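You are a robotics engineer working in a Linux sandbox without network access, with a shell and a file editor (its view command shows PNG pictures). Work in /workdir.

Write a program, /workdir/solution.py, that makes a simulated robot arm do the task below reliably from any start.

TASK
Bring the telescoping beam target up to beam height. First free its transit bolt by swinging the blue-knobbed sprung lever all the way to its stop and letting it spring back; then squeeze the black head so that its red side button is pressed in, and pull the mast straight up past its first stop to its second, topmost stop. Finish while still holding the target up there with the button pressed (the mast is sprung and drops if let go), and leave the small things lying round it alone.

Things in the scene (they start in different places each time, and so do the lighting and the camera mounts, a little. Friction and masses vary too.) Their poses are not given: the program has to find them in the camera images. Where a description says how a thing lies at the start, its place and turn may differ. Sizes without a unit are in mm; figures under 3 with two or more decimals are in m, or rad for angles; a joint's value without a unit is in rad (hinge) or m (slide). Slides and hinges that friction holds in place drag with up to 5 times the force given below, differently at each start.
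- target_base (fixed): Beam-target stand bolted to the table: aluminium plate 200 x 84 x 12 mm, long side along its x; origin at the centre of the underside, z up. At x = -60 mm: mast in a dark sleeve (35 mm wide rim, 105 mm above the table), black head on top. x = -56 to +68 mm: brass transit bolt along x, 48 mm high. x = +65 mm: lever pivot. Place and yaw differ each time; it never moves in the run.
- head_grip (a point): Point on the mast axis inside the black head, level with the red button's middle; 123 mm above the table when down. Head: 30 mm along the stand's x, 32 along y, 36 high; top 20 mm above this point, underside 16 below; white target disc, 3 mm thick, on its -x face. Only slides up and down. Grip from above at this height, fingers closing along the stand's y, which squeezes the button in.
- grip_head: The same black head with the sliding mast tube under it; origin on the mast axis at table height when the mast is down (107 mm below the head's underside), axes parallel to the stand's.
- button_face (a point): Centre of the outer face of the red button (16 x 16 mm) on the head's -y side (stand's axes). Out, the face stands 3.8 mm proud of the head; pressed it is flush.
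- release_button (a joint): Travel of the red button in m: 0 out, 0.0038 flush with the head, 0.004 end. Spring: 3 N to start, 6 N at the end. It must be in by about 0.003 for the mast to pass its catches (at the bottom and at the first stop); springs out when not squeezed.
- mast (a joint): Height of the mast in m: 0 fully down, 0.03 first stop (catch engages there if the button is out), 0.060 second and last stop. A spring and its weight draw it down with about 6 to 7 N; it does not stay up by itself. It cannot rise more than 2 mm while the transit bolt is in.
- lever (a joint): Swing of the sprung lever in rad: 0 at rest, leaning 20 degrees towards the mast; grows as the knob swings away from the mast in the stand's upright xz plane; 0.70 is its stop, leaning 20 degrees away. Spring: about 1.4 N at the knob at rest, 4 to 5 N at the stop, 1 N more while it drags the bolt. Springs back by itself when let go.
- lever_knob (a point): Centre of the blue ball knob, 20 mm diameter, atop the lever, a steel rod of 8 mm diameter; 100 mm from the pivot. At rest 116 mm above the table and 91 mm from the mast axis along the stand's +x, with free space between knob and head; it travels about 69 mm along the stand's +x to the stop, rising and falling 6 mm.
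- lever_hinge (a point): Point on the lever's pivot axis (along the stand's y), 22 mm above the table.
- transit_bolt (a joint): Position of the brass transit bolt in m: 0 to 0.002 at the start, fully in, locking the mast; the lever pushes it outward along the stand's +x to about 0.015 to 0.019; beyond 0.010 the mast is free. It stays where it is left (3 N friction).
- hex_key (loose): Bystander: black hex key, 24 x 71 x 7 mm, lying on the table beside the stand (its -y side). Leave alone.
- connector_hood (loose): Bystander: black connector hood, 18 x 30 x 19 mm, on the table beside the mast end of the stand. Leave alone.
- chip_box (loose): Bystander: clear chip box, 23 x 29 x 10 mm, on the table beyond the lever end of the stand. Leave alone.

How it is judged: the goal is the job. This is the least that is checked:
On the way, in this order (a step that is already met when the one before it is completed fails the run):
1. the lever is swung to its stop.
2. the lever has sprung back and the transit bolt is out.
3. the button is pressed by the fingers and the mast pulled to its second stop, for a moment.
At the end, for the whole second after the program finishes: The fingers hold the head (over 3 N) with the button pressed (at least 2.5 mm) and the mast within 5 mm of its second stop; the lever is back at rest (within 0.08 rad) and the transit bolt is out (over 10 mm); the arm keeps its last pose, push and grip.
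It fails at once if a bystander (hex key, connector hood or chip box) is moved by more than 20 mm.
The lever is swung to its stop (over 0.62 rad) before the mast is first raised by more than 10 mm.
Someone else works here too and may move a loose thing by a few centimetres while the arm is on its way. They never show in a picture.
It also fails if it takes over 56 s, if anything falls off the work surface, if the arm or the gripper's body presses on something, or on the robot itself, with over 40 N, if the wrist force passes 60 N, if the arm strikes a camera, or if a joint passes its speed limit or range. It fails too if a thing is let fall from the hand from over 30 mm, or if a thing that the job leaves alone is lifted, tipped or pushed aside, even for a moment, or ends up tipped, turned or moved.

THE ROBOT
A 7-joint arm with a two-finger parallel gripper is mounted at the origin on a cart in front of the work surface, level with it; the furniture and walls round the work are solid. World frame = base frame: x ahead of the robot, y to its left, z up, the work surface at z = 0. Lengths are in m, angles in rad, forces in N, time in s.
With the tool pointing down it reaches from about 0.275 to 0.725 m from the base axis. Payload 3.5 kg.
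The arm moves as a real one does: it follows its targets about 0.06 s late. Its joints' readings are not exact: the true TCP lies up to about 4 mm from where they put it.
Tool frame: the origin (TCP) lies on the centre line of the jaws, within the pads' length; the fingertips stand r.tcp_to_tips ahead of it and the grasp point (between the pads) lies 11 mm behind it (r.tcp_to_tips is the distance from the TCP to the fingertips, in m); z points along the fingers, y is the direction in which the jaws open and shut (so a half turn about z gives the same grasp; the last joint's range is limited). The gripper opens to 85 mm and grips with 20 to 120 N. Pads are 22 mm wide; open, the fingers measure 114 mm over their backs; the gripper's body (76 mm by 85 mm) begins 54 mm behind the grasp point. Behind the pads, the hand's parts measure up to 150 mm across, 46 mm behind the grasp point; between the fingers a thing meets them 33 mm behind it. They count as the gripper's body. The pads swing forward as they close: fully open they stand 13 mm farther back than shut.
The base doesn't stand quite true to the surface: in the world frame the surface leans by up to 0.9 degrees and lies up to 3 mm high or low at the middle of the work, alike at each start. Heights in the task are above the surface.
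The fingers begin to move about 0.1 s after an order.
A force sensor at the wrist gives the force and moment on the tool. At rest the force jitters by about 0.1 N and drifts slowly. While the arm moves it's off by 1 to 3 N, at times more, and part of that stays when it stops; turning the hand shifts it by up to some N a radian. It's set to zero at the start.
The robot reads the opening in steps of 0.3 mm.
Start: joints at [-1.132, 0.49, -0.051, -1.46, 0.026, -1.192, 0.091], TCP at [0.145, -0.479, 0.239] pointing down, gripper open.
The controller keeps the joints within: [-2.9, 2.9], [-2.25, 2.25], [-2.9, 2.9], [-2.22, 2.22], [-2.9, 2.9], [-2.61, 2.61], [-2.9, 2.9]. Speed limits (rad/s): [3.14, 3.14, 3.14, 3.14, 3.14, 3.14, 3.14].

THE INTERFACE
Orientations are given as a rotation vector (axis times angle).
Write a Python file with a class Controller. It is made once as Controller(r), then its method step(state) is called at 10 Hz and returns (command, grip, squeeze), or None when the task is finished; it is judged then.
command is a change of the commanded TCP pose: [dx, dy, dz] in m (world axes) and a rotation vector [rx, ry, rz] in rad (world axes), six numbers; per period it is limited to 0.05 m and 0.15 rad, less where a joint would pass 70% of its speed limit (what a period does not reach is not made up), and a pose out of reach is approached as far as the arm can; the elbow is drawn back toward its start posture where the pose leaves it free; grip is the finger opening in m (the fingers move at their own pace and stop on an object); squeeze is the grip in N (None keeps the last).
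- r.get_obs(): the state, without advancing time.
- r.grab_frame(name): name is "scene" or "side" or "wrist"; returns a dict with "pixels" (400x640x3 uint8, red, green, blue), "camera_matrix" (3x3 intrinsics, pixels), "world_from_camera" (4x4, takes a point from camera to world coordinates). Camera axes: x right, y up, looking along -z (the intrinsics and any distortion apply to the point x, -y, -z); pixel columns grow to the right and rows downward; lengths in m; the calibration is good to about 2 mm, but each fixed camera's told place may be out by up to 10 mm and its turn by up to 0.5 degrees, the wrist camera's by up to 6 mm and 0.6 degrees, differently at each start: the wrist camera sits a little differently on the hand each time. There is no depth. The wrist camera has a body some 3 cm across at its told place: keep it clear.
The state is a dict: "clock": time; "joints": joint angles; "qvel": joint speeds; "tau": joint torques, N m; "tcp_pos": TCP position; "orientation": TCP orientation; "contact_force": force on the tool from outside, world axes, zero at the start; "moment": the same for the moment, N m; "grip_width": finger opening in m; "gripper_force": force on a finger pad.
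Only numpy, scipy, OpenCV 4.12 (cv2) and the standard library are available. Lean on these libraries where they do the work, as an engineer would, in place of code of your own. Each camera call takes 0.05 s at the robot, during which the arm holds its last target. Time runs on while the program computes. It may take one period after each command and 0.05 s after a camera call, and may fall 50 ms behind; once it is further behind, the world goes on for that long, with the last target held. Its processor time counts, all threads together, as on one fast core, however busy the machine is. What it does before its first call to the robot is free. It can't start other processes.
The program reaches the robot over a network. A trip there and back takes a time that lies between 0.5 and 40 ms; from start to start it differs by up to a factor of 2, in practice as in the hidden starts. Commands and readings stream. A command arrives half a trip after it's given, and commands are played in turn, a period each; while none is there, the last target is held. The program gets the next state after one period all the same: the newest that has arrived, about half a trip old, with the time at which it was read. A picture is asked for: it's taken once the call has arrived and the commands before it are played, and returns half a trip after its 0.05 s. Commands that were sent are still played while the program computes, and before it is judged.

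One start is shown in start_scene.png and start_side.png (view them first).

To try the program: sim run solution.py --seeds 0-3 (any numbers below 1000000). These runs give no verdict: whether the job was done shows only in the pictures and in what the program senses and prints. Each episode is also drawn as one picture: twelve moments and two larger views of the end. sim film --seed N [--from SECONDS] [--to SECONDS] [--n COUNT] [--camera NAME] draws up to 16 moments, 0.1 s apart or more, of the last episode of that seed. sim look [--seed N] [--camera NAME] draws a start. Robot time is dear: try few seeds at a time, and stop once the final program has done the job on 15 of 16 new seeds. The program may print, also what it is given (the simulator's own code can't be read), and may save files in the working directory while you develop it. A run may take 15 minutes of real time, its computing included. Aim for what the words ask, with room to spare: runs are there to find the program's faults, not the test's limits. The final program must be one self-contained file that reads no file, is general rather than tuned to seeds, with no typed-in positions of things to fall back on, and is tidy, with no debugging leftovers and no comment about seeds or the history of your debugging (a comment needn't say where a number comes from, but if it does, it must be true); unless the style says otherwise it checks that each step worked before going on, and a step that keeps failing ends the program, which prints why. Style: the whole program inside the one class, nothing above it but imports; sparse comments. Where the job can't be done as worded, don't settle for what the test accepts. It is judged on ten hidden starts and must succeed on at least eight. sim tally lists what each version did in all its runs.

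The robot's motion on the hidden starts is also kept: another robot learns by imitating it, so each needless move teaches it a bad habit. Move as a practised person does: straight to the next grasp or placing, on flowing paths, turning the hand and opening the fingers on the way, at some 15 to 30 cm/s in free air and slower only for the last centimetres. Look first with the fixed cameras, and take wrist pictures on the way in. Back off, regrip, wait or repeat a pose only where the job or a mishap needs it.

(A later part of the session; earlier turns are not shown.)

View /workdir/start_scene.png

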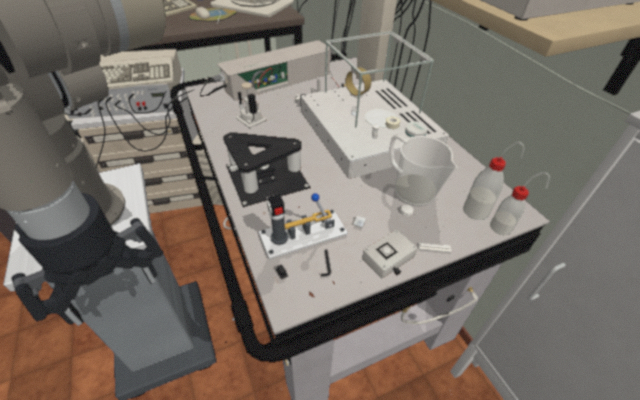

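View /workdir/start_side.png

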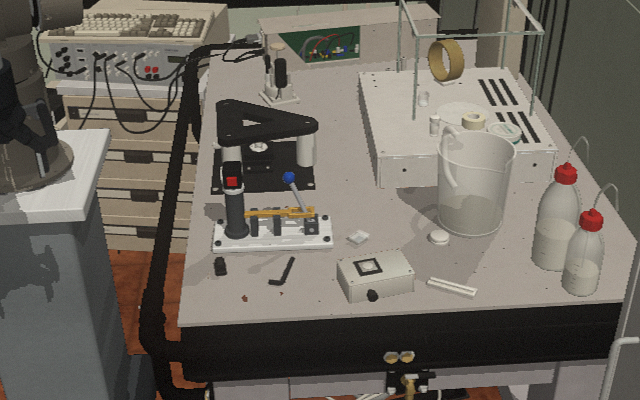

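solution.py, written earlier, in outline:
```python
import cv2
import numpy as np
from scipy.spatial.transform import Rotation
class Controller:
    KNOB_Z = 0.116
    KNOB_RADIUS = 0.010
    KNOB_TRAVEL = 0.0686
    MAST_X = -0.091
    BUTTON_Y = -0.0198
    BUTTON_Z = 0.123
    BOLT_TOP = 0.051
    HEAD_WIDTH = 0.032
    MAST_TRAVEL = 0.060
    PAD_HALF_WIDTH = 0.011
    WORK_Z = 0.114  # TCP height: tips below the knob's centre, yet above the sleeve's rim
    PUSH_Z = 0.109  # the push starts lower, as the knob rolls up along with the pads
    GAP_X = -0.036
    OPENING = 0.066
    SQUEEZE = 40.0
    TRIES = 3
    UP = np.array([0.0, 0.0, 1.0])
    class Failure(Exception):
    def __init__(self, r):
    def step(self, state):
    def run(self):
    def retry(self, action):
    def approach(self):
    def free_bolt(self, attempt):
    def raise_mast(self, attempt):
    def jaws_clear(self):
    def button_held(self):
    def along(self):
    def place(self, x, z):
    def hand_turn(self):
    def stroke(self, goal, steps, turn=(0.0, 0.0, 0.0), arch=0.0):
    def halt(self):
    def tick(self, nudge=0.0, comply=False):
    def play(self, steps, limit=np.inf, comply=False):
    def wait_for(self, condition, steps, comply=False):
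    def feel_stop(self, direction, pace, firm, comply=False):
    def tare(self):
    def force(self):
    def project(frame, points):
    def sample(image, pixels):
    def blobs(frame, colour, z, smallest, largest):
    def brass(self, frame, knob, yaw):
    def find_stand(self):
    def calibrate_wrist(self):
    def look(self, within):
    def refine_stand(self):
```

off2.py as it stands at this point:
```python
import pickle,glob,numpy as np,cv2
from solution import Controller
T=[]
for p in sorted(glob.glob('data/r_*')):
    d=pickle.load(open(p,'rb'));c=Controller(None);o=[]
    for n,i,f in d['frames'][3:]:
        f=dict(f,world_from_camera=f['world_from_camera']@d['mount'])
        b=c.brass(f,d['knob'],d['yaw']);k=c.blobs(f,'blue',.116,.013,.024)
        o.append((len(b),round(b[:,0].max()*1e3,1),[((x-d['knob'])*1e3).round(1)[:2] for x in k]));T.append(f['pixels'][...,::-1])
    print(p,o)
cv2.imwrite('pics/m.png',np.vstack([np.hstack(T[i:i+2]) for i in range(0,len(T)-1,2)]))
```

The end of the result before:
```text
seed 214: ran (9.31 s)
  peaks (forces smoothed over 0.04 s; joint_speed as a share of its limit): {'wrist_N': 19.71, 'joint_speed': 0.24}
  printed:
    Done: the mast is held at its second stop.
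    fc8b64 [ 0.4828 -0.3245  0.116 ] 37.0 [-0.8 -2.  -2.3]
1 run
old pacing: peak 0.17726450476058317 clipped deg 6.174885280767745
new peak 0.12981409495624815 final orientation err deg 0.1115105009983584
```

```bash
cd /workdir; sim run solution.py --seeds 300-315 | grep -v drawn | grep -v printed; sim tally | tail -1; python3 - <<'E'
import cv2,glob,numpy as np
T=[]
for s in range(300,316):
    im=cv2.imread(sorted(glob.glob(f'pics/film_*_{s}.png'))[-1])
    t=np.hstack([im[675:1125,170:440],cv2.resize(im[690:1050,740:1000],(325,450))])
    cv2.putText(t,str(s),(5,40),0,.8,(0,255,0),2);T.append(t)
cv2.imwrite('pics/m.png',cv2.resize(np.vstack([np.hstack(T[i:i+4]) for i in range(0,16,4)]),None,fx=.83,fy=.83,interpolation=cv2.INTER_AREA))
E
sed -n '160,$p' solution.py
```

View /workdir/pics/m.png

```text
seed 300: ran (8.97 s, 0.08 s of it while the program computed)
  peaks (forces smoothed over 0.04 s; joint_speed as a share of its limit): {'wrist_N': 23.26, 'joint_speed': 0.14}
    Done: the mast is held at its second stop.
seed 301: ran (4.64 s, 0.08 s of it while the program computed)
  peaks (forces smoothed over 0.04 s; joint_speed as a share of its limit): {'wrist_N': 1.89, 'joint_speed': 0.22}
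    Stopped: the wrist camera does not find the knob and the bolt
seed 302: ran (9.4 s)
  peaks (forces smoothed over 0.04 s; joint_speed as a share of its limit): {'wrist_N': 20.78, 'joint_speed': 0.17}
    Done: the mast is held at its second stop.
seed 303: ran (8.8 s)
  peaks (forces smoothed over 0.04 s; joint_speed as a share of its limit): {'wrist_N': 18.41, 'joint_speed': 0.17}
    Done: the mast is held at its second stop.
seed 304: ran (9.25 s, 0.06 s of it while the program computed)
  peaks (forces smoothed over 0.04 s; joint_speed as a share of its limit): {'wrist_N': 20.79, 'joint_speed': 0.18}
    Done: the mast is held at its second stop.
seed 305: ran (8.99 s)
  peaks (forces smoothed over 0.04 s; joint_speed as a share of its limit): {'wrist_N': 20.28, 'joint_speed': 0.16}
    Done: the mast is held at its second stop.
seed 306: ran (9.1 s)
  peaks (forces smoothed over 0.04 s; joint_speed as a share of its limit): {'wrist_N': 21.64, 'joint_speed': 0.15}
    Done: the mast is held at its second stop.
seed 307: ran (8.97 s, 0.05 s of it while the program computed)
  peaks (forces smoothed over 0.04 s; joint_speed as a share of its limit): {'wrist_N': 21.7, 'joint_speed': 0.15}
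    Done: the mast is held at its second stop.
seed 308: ran (9.01 s)
  peaks (forces smoothed over 0.04 s; joint_speed as a share of its limit): {'wrist_N': 19.93, 'joint_speed': 0.17}
    Done: the mast is held at its second stop.
seed 309: ran (9.5 s)
  peaks (forces smoothed over 0.04 s; joint_speed as a share of its limit): {'wrist_N': 20.51, 'joint_speed': 0.17}
    Done: the mast is held at its second stop.
seed 310: ran (9.2 s)
  peaks (forces smoothed over 0.04 s; joint_speed as a share of its limit): {'wrist_N': 23.74, 'joint_speed': 0.16}
    Done: the mast is held at its second stop.
seed 311: ran (9.0 s)
  peaks (forces smoothed over 0.04 s; joint_speed as a share of its limit): {'wrist_N': 21.2, 'joint_speed': 0.18}
    Done: the mast is held at its second stop.
seed 312: ran (8.99 s)
  peaks (forces smoothed over 0.04 s; joint_speed as a share of its limit): {'wrist_N': 20.64, 'joint_speed': 0.17}
    Done: the mast is held at its second stop.
seed 313: ran (8.99 s)
  peaks (forces smoothed over 0.04 s; joint_speed as a share of its limit): {'wrist_N': 20.99, 'joint_speed': 0.15}
    Done: the mast is held at its second stop.
seed 314: ran (9.0 s)
  peaks (forces smoothed over 0.04 s; joint_speed as a share of its limit): {'wrist_N': 21.2, 'joint_speed': 0.18}
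    Done: the mast is held at its second stop.
seed 315: ran (9.36 s, 0.06 s of it while the program computed)
  peaks (forces smoothed over 0.04 s; joint_speed as a share of its limit): {'wrist_N': 24.13, 'joint_speed': 0.14}
    Done: the mast is held at its second stop.
16 run
version 13, solution.py as it stands: 16 runs, on seeds 300-315; peak wrist force 24 N, highest fall 0 mm, largest shift of a thing to be left alone 0 mm

    @property
    def along(self):
        return np.array([np.cos(self.yaw), np.sin(self.yaw), 0.0])

    def place(self, x, z):
        """World point x along the stand from the knob's rest position, at height z."""
        return np.append((self.knob + x * self.along)[:2], z)

    def hand_turn(self):
        before, self.facing = self.facing, Rotation.from_euler("xz", [np.pi, self.yaw])
        return (self.facing * before.inv()).as_rotvec()

    def stroke(self, goal, steps, turn=(0.0, 0.0, 0.0), arch=0.0):
        share = 0.5 - 0.5 * np.cos(np.linspace(0.0, np.pi, steps + 1))
        path = np.outer(share, np.append(goal - self.goal, turn))
        path[:, 2] += 4 * arch * share * (1 - share)
        self.strokes.append(list(np.diff(path, axis=0)))
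        self.goal = goal

    def halt(self):
        self.goal = self.goal - sum(d[:3] for stroke in self.strokes for d in stroke)
        self.strokes = []

    def tick(self, nudge=0.0, comply=False):
        """The next command; with comply, the hand gives way to sideways force."""
        shift = np.zeros(3) + nudge
        if comply:
            side = self.force()[:2]
            shift[:2] += 4e-5 * (side - np.clip(side, -2.0, 2.0))
        self.goal = self.goal + shift
        command = np.append(shift, np.zeros(3)) + sum(s.pop(0) for s in self.strokes)
        self.strokes = [s for s in self.strokes if s]
        return command, self.grip, self.SQUEEZE

    def play(self, steps, limit=np.inf, comply=False):
        """Run for some periods; halts and returns True if the force passes the limit."""
        for _ in range(steps):
            yield self.tick(comply=comply)
            if np.linalg.norm(self.force()) > limit:
                self.halt()
                return True
        return False

    def wait_for(self, condition, steps, comply=False):
        for _ in range(steps):
            if condition():
                return True
            yield self.tick(comply=comply)
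        return condition()

    def feel_stop(self, direction, pace, firm, comply=False):
        """Creep on until the hand stalls under a raised load, or the load rises by firm N."""
        load = -self.force() @ direction
        for _ in range(12):
            before = self.state["tcp_pos"]
            yield self.tick(pace * direction, comply)
            stalled = (self.state["tcp_pos"] - before) @ direction < 0.4 * pace
            extra = -self.force() @ direction - load
            if (stalled and extra > 4.0) or extra > firm:
                self.halt()
                return True
        return False

    def tare(self):
        self.bias = self.state["contact_force"].copy()

    def force(self):
        return self.state["contact_force"] - self.bias

    # Vision

    @staticmethod
    def project(frame, points):
        pose, k = frame["world_from_camera"], frame["camera_matrix"]
        q = (points - pose[:3, 3]) @ pose[:3, :3] * [1, -1, -1]
        return q[..., :2] / q[..., 2:] * k.diagonal()[:2] + k[:2, 2]

    @staticmethod
    def sample(image, pixels):
        return cv2.remap(image, pixels.astype(np.float32), None, cv2.INTER_LINEAR)

    @staticmethod
    def blobs(frame, colour, z, smallest, largest):
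        """Centres, on the plane at height z, of the red or blue patches of a fitting size."""
        r, g, b = cv2.split(frame["pixels"].astype(np.float32))
        if colour == "blue":
            mask = (b - np.maximum(r, g) > 15) & (b > 1.3 * r)
        else:
            mask = (r - np.maximum(g, b) > 25) & (r > 1.8 * g) & (g < b + 0.15 * r)
        _, _, stats, centres = cv2.connectedComponentsWithStats(mask.astype(np.uint8))
        pose, k = frame["world_from_camera"], frame["camera_matrix"]
        found = []
        for centre, area in zip(centres[1:], stats[1:, cv2.CC_STAT_AREA]):
            ray = pose[:3, :3] @ (np.linalg.solve(k, np.append(centre, 1.0)) * [1, -1, -1])
            depth = (z - pose[2, 3]) / ray[2]
            if smallest < np.sqrt(area) * depth / k[0, 0] < largest:
                found.append(pose[:3, 3] + depth * ray)
        return found

    def brass(self, frame, knob, yaw):
        """Brass-coloured points of a 0.5 mm grid on the bolt's top, as (x, y) from the knob."""
        x, y = np.meshgrid(np.arange(-0.075, 0.070, 0.0005), np.arange(-0.024, 0.0241, 0.0005))
        grid = np.dstack([x, y, np.full_like(x, self.BOLT_TOP - self.KNOB_Z)])
        world = knob + grid @ Rotation.from_euler("z", yaw).as_matrix().T
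        patch = self.sample(frame["pixels"], self.project(frame, world))
        r, g, b = cv2.split(patch.astype(np.float32))
        tint = (np.minimum(r, 1.3 * g) - b) / (r + 25.0)
        mask = (tint > max(np.median(tint), 0.0) + 0.2).astype(np.uint8)
        mask = cv2.morphologyEx(mask, cv2.MORPH_OPEN, np.ones((4, 4), np.uint8))
        return grid[mask > 0, :2]

    def find_stand(self):
        """In each fixed camera, a knob and a button the right way apart with brass between."""
        apart = np.hypot(self.MAST_X, self.BUTTON_Y)
        skew = np.arctan2(-self.BUTTON_Y, -self.MAST_X)
        for _ in range(self.TRIES):
            found = []
            for name in ("side", "scene"):
                frame = self.r.grab_frame(name)
                buttons = self.blobs(frame, "red", self.BUTTON_Z, 0.007, 0.026)
                for knob in self.blobs(frame, "blue", self.KNOB_Z, 0.011, 0.028):
                    # A camera fixes a point well across its line of sight and poorly along it.
                    sight = knob - frame["world_from_camera"][:3, 3]
                    across = np.eye(3) - np.outer(sight, sight) / (sight @ sight)
                    weight = across[:2, :2] / (1.0 + sight @ sight)
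                    for button in buttons:
                        dx, dy = (knob - button)[:2]
                        if abs(np.hypot(dx, dy) - apart) < 0.015:
                            yaw = np.arctan2(dy, dx) - skew
                            found.append((len(self.brass(frame, knob, yaw)), knob, yaw, weight))
            found = [f for f in found if f[0] > 1000]
            if found:
                best = max(found, key=lambda f: f[0])
                alike = [f for f in found if np.linalg.norm(f[1] - best[1]) < 0.08]
                _, knobs, yaws, weights = zip(*alike)
                xy = np.linalg.solve(sum(weights), sum(w @ k[:2] for w, k in zip(weights, knobs)))
                self.knob = np.append(xy, self.KNOB_Z)
                self.yaw = np.angle(np.exp(1j * np.array(yaws)).sum())
                return
        raise self.Failure("the fixed cameras do not find the stand")

    def calibrate_wrist(self):
        """Find how far the wrist camera is from its told place by fitting the open pads' edges."""
        frame = self.r.grab_frame("wrist")
        # In mm from the middle of a pad's inner tip edge, tool axes.
        edges = np.array([[(11, 0, 0), (11, 7, 0)], [(11, 0, 0), (-11, 0, 0)],
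                          [(-11, 0, 0), (-11, 0, -25)], [(11, 1.7, 0), (11, 1.7, -35)],
                          [(11, 7, 0), (11, 7, -35)]]) / 1000
        edges += [0.0, self.state["grip_width"] / 2, self.r.tcp_to_tips - 0.013]
        hand = Rotation.from_rotvec(self.state["orientation"]).as_matrix()
        edges = np.vstack([edges, edges * [1, -1, 1]]) @ hand.T + self.state["tcp_pos"]
        points = np.linspace(edges[:, 0], edges[:, 1], 8)[1:-1]
        runs = np.diff(self.project(frame, edges), axis=1)[:, 0]
        normals = runs[:, ::-1] * [1, -1] / np.linalg.norm(runs, axis=1, keepdims=True)
        normals = np.tile(normals, (len(points), 1))
        image = cv2.GaussianBlur(np.sqrt(frame["pixels"].astype(np.float32)), (0, 0), 0.8)
        shift = np.zeros(3)
        for pitch, n in ((0.001, 9), (0.00025, 4)):
            shifts = shift + pitch * np.mgrid[-n:n + 1, -n:n + 1, -n:n + 1].reshape(3, -1).T
            pixels = self.project(frame, points.reshape(-1, 3) - shifts[:, None])
            contrast = self.sample(image, pixels + normals) - self.sample(image, pixels - normals)
            shift = shifts[np.sqrt(np.linalg.norm(contrast, axis=2)).sum(axis=1).argmax()]
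        self.mount = np.eye(4)
        self.mount[:3, 3] = shift @ frame["world_from_camera"][:3, :3]

    def look(self, within):
        """A wrist picture and the knob in it, or None if it is not near its rest position."""
        frame = self.r.grab_frame("wrist")
        self.state = self.r.get_obs()
        frame = dict(frame, world_from_camera=frame["world_from_camera"] @ self.mount)
        knobs = self.blobs(frame, "blue", self.KNOB_Z, 0.013, 0.024)
        return frame, next((k for k in knobs if np.linalg.norm(k - self.knob) < within), None)

    def refine_stand(self):
        frame, knob = self.look(0.07)
        if knob is None:
            return False
        bolt = self.brass(frame, knob, self.yaw)
        if len(bolt) < 1000:
            return False
        axis = np.linalg.eigh(np.cov(bolt.T))[1][:, 1]
        turn = np.arctan(axis[1] / axis[0])
        if abs(turn) > 0.2:
            return False
        self.knob, self.yaw = knob, self.yaw + turn
        self.bolt_end = self.brass(frame, self.knob, self.yaw)[:, 0].max()
        return True

    def lever_fault(self):
        frame, knob = self.look(0.005)
        if knob is None:
            return "the lever has not sprung back"
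        bolt = self.brass(frame, self.knob, self.yaw)
        if len(bolt) < 500 or bolt[:, 0].max() - self.bolt_end < 0.010:
            return "the transit bolt is not out"
        return None
```

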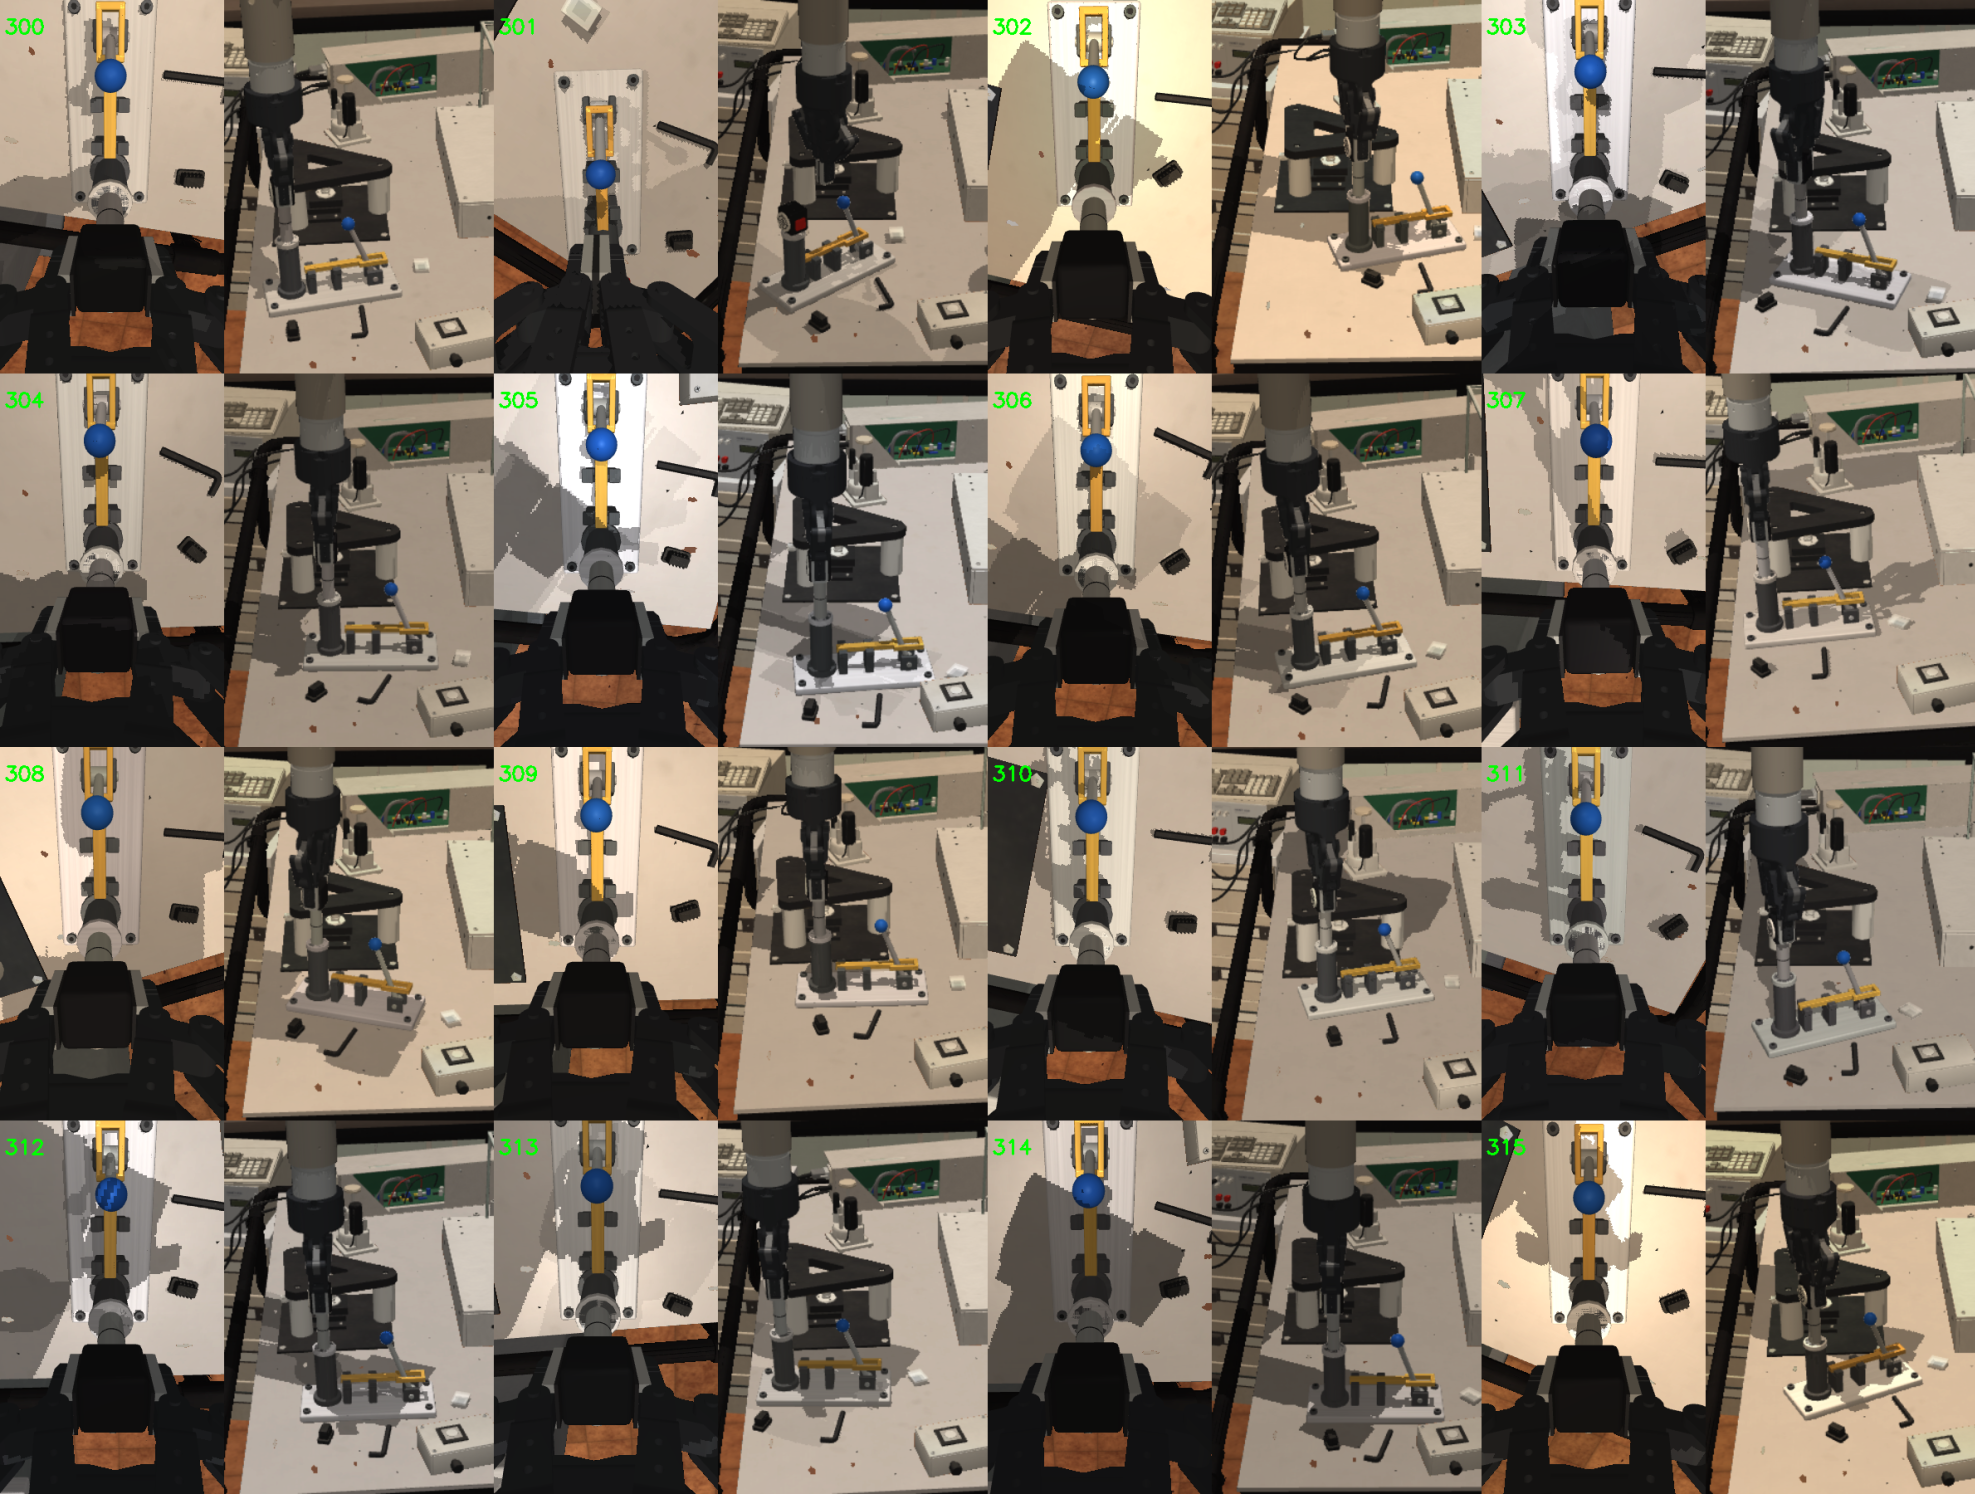

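```bash
cd /workdir; cat solution.py devtail.py > dev.py; mv data/r_* old/; sim run dev.py --seeds 301 | grep -v drawn; python3 - <<'E'
import pickle,glob,cv2,numpy as np
from solution import Controller
d=pickle.load(open(glob.glob('data/r_*')[0],'rb'));c=Controller(None)
F=[f for n,i,f in d['frames']]
cv2.imwrite('pics/m.png',np.hstack([cv2.resize(f['pixels'][50:300,220:420,::-1],None,fx=3,fy=3) for f in (F[3],F[-1])]))
for f in F[3:]:
    f=dict(f,world_from_camera=f['world_from_camera']@d['mount']);k=c.blobs(f,'blue',.116,.003,.1)
    print(k,len(c.blobs(f,'blue',.116,.013,.024)),len(c.brass(f,k[0] if k else d['knob'],d['yaw'])))
p=F[3]['pixels'];print(p[90:230:6,322])
E
```

View /workdir/pics/m.png

```text
seed 301: ran (4.56 s)
  peaks (forces smoothed over 0.04 s; joint_speed as a share of its limit): {'wrist_N': 1.9, 'joint_speed': 0.22}
  printed:
    Stopped: the wrist camera does not find the knob and the bolt
    86ee74 [ 0.4858 -0.2678  0.116 ] 37.3 [ 1.5  2.1 -1.1]
1 run
[array([ 0.48404976, -0.27125827,  0.116     ])] 0 3858
[array([ 0.48395507, -0.27125164,  0.116     ])] 0 3657
[array([ 0.48392988, -0.27151759,  0.116     ])] 0 3549
[array([ 0.48375003, -0.27157635,  0.116     ])] 0 3438
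[array([ 0.48347118, -0.2718045 ,  0.116     ])] 0 3310
[array([ 0.4835618, -0.2718688,  0.116    ])] 0 3245
[[243 240 233]
 [243 240 235]
 [234 229 221]
 [231 196 140]
 [243 210 121]
 [216 169 115]
 [221 185 139]
 [229 216 192]
 [194 172 150]
 [199 178 157]
 [205 181 154]
 [239 208 145]
 [155 153 188]
 [160 163 209]
 [158 163 207]
 [157 154 186]
 [219 184 149]
 [237 204 141]
 [238 207 139]
 [208 170 127]
 [202 163 125]
 [219 181 132]
 [227 187 129]
 [223 182 125]]
```

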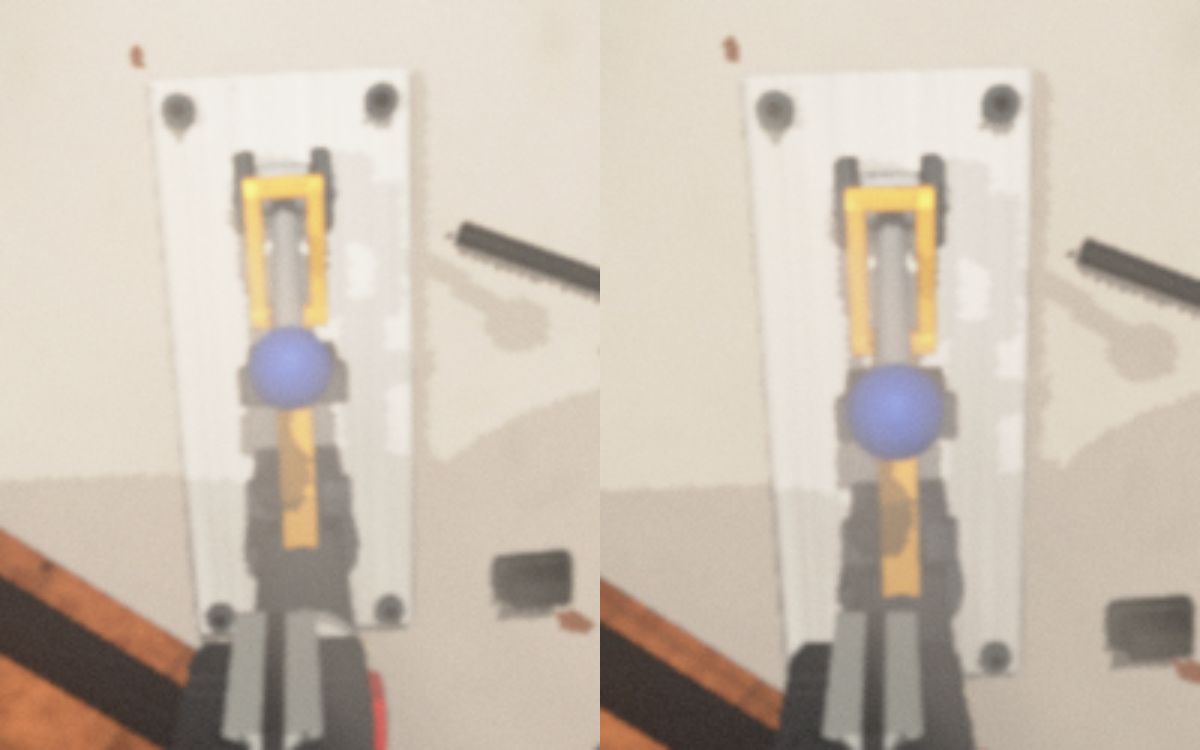

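```bash
cd /workdir; cp solution.py prev.py; python3 - <<'E'
s=open('solution.py').read()
a='''            mask = (b - np.maximum(r, g) > 15) & (b > 1.3 * r)
'''
b='''            # Glare pales the knob, so its outline is drawn relative to the bluest spot nearby.
            blue = cv2.blur(b - np.maximum(r, g), (3, 3))
            peak = cv2.dilate(blue, np.ones((41, 41), np.uint8))
            mask = (peak > 20) & (blue > 0.3 * peak)
'''
assert a in s
open('solution.py','w').write(s.replace(a,b))
E
cat > off4.py <<'E'
import pickle,glob,numpy as np,time
import solution,prev
np.set_printoptions(precision=1,suppress=True)
class R:
    tcp_to_tips=.008
    def grab_frame(s,n): return s.d[n]
    def get_obs(s): return None
def glare(f,a):
    return dict(f,pixels=(f['pixels']*(1-a)+a*np.array([255,240,225])).astype(np.uint8))
for p in sorted(glob.glob('data/r_*')+glob.glob('old/r_*')):
    d=pickle.load(open(p,'rb'));F=[f for n,i,f in d['frames']];print(p)
    for f in (F[3],F[-1]):
        o=[]
        for M,a in((prev,0),(solution,0),(solution,.25),(solution,.45)):
            r=R();r.d={'wrist':glare(f,a)};c=M.Controller(r);c.mount=d['mount'];c.knob=d['knob'];c.yaw=d['yaw']
            ok=c.refine_stand();o.append(f"{(c.knob-d['knob'])[:2]*1e3} {np.degrees(c.yaw-d['yaw']):.1f} {c.bolt_end*1e3:.0f}" if ok else 'FAIL')
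        print('   ',' | '.join(o))
D=[pickle.load(open(p,'rb')) for p in glob.glob('data/s_*')]+[{n:f for n,i,f in pickle.load(open(p,'rb'))['frames'][:2]} for p in glob.glob('*/r_*')]
for d in D:
    r=R();r.d=d;a,b=prev.Controller(r),solution.Controller(r);a.find_stand();t=time.time();b.find_stand()
    print((b.knob-a.knob)*1e3,'%.1f %.3f'%(np.degrees(b.yaw-a.yaw),time.time()-t),end='; ')
E
python3 off4.py
```

```text
data/r_86ee74.pkl
    FAIL | [-2.2 -3.9] 1.6 40 | [-2.1 -3.8] 1.3 39 | FAIL
    FAIL | [-2.2 -3.9] 1.8 40 | [-2.2 -3.9] 1.2 40 | FAIL
old/r_4cd2c7.pkl
    [0. 0.] -0.1 40 | [-0. -0.] -0.1 41 | [-0.  -0.1] -0.1 40 | [-0.  0.] -0.1 40
    [ 1.2 -0. ] 0.0 54 | [ 1.2 -0. ] 0.0 54 | [ 1.2 -0. ] 0.0 54 | [ 1.1 -0.1] -0.1 54
old/r_625f90.pkl
    [0. 0.] 0.0 40 | [ 0.  -0.2] 0.0 40 | [ 0.1 -0.2] -0.1 39 | [ 0.1 -0.3] -0.1 39
    [1.5 0.4] -0.0 55 | [1.5 0.4] -0.1 55 | [1.4 0.4] -0.0 55 | [1.3 0.4] -0.3 54
old/r_76f7c1.pkl
    [0. 0.] 0.1 39 | [ 0.1 -0.1] 0.1 39 | [ 0.  -0.2] -0.1 38 | [ 0.  -0.1] -0.1 38
    [ 1.1 -0. ] -0.2 54 | [ 1.1 -0.1] -0.1 54 | [ 1.1 -0.1] -0.1 54 | [ 1.  -0.1] -0.0 54
old/r_b6711a.pkl
    [ 11.6 -32.8] 0.7 39 | [ 11.7 -33. ] 0.8 39 | [ 11.7 -33. ] 0.5 38 | [ 11.9 -33. ] -1.3 37
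    [ 11.9 -32.5] 1.0 39 | [ 11.9 -32.8] 1.0 39 | [ 11.9 -32.7] 0.8 38 | [ 11.9 -32.8] -2.9 38
old/r_fc8b64.pkl
    [0. 0.] 0.0 39 | [0. 0.] 0.0 39 | [0.1 0. ] -0.1 38 | [0.1 0.1] -0.6 37
    [0.9 1.7] 0.1 54 | [0.9 1.6] 0.1 54 | [0.8 1.6] 0.1 54 | [0.8 1.6] -0.1 53
[0.4 1.3 0. ] 0.9 0.022; [0.1 0.6 0. ] 0.6 0.021; [0.2 0.6 0. ] 0.6 0.021; [-0.2  0.7  0. ] 0.7 0.020; [0.4 1.3 0. ] 0.9 0.021; [-0.2 -0.8  0. ] 0.2 0.020; [0.  0.8 0. ] 0.9 0.022; [0.  0.7 0. ] 0.4 0.020; [-0.1  0.4  0. ] 0.6 0.020; [0.2 0.6 0. ] 0.4 0.020; [0.1 0.7 0. ] 0.4 0.019; [0.1 1.2 0. ] 0.6 0.019; [-0.1  0.4  0. ] 0.5 0.021; [-0.2  0.6  0. ] 0.5 0.019; [-0.2 -0.7  0. ] 0.2 0.019; [0.2 1.3 0. ] 1.2 0.021;
```

```bash
cd /workdir; (sim run solution.py --seeds 301; sim run solution.py --seeds 400-415) | grep -v drawn | grep -v printed; sim tally | tail -1; python3 - <<'E'
import cv2,glob,numpy as np
T=[]
for s in range(400,416):
    im=cv2.imread(sorted(glob.glob(f'pics/film_*_{s}.png'))[-1])
    t=np.hstack([im[675:1125,170:440],cv2.resize(im[690:1050,740:1000],(325,450))])
    cv2.putText(t,str(s),(5,40),0,.8,(0,255,0),2);T.append(t)
cv2.imwrite('pics/m.png',cv2.resize(np.vstack([np.hstack(T[i:i+4]) for i in range(0,16,4)]),None,fx=.83,fy=.83,interpolation=cv2.INTER_AREA))
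E
mkdir -p dev; mv c1.py c2.py dev.py devtail.py inj.py off*.py prev.py probe*.py show.py touch.py v1.py v2.py data old dev/; ls
```

View /workdir/pics/m.png

```text
seed 301: ran (9.42 s)
  peaks (forces smoothed over 0.04 s; joint_speed as a share of its limit): {'wrist_N': 25.64, 'joint_speed': 0.22}
    Done: the mast is held at its second stop.
1 run
seed 400: ran (9.37 s, 0.07 s of it while the program computed)
  peaks (forces smoothed over 0.04 s; joint_speed as a share of its limit): {'wrist_N': 21.32, 'joint_speed': 0.15}
    Done: the mast is held at its second stop.
seed 401: ran (9.1 s, 0.08 s of it while the program computed)
  peaks (forces smoothed over 0.04 s; joint_speed as a share of its limit): {'wrist_N': 20.84, 'joint_speed': 0.15}
    Done: the mast is held at its second stop.
seed 402: ran (9.17 s, 0.08 s of it while the program computed)
  peaks (forces smoothed over 0.04 s; joint_speed as a share of its limit): {'wrist_N': 28.22, 'joint_speed': 0.16}
    Done: the mast is held at its second stop.
seed 403: ran (9.18 s, 0.09 s of it while the program computed)
  peaks (forces smoothed over 0.04 s; joint_speed as a share of its limit): {'wrist_N': 21.45, 'joint_speed': 0.16}
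    Done: the mast is held at its second stop.
seed 404: ran (8.84 s, 0.05 s of it while the program computed)
  peaks (forces smoothed over 0.04 s; joint_speed as a share of its limit): {'wrist_N': 24.29, 'joint_speed': 0.17}
    Done: the mast is held at its second stop.
seed 405: ran (9.12 s)
  peaks (forces smoothed over 0.04 s; joint_speed as a share of its limit): {'wrist_N': 21.66, 'joint_speed': 0.2}
    Done: the mast is held at its second stop.
seed 406: ran (8.9 s)
  peaks (forces smoothed over 0.04 s; joint_speed as a share of its limit): {'wrist_N': 19.21, 'joint_speed': 0.18}
    Done: the mast is held at its second stop.
seed 407: ran (8.79 s)
  peaks (forces smoothed over 0.04 s; joint_speed as a share of its limit): {'wrist_N': 20.61, 'joint_speed': 0.14}
    Done: the mast is held at its second stop.
seed 408: ran (8.99 s)
  peaks (forces smoothed over 0.04 s; joint_speed as a share of its limit): {'wrist_N': 22.55, 'joint_speed': 0.16}
    Done: the mast is held at its second stop.
seed 409: ran (9.01 s)
  peaks (forces smoothed over 0.04 s; joint_speed as a share of its limit): {'wrist_N': 22.61, 'joint_speed': 0.19}
    Done: the mast is held at its second stop.
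seed 410: ran (9.1 s)
  peaks (forces smoothed over 0.04 s; joint_speed as a share of its limit): {'wrist_N': 20.67, 'joint_speed': 0.2}
    Done: the mast is held at its second stop.
seed 411: ran (9.2 s)
  peaks (forces smoothed over 0.04 s; joint_speed as a share of its limit): {'wrist_N': 25.41, 'joint_speed': 0.15}
    Done: the mast is held at its second stop.
seed 412: ran (9.0 s)
  peaks (forces smoothed over 0.04 s; joint_speed as a share of its limit): {'wrist_N': 27.58, 'joint_speed': 0.16}
    Done: the mast is held at its second stop.
seed 413: ran (9.1 s)
  peaks (forces smoothed over 0.04 s; joint_speed as a share of its limit): {'wrist_N': 23.24, 'joint_speed': 0.17}
    Done: the mast is held at its second stop.
seed 414: ran (9.12 s)
  peaks (forces smoothed over 0.04 s; joint_speed as a share of its limit): {'wrist_N': 21.78, 'joint_speed': 0.17}
    Done: the mast is held at its second stop.
seed 415: ran (9.1 s)
  peaks (forces smoothed over 0.04 s; joint_speed as a share of its limit): {'wrist_N': 18.67, 'joint_speed': 0.17}
    Done: the mast is held at its second stop.
16 run
version 14, solution.py as it stands: 17 runs, on seeds 301,400-415; peak wrist force 28 N, highest fall 0 mm, largest shift of a thing to be left alone 0 mm
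dev
pics
solution.py
start_scene.png
start_side.png
```

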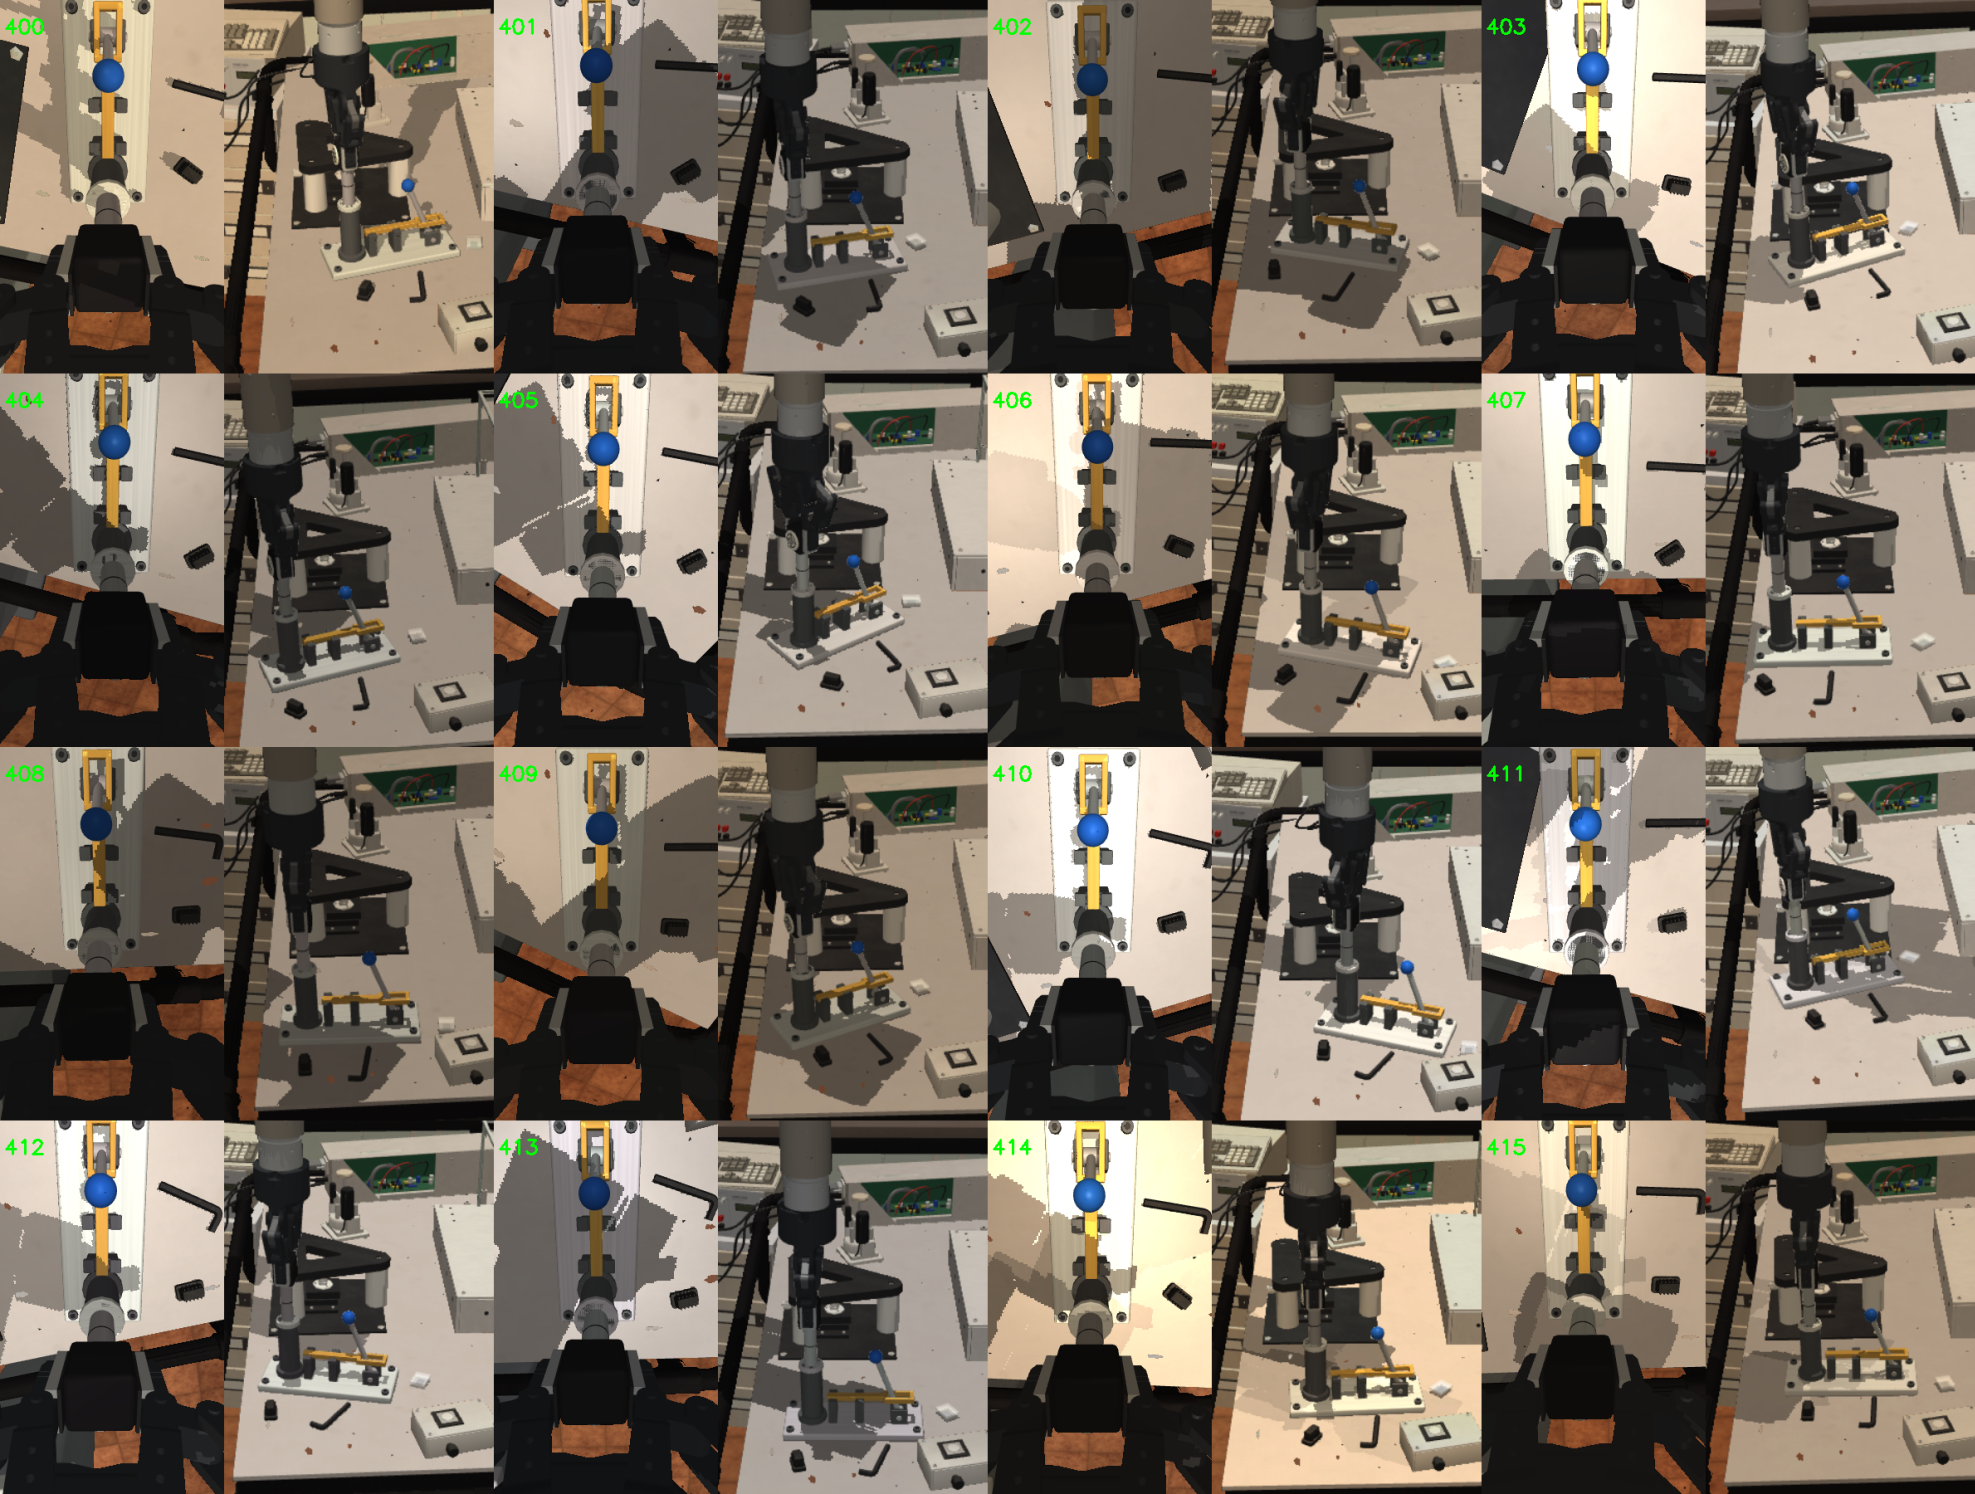

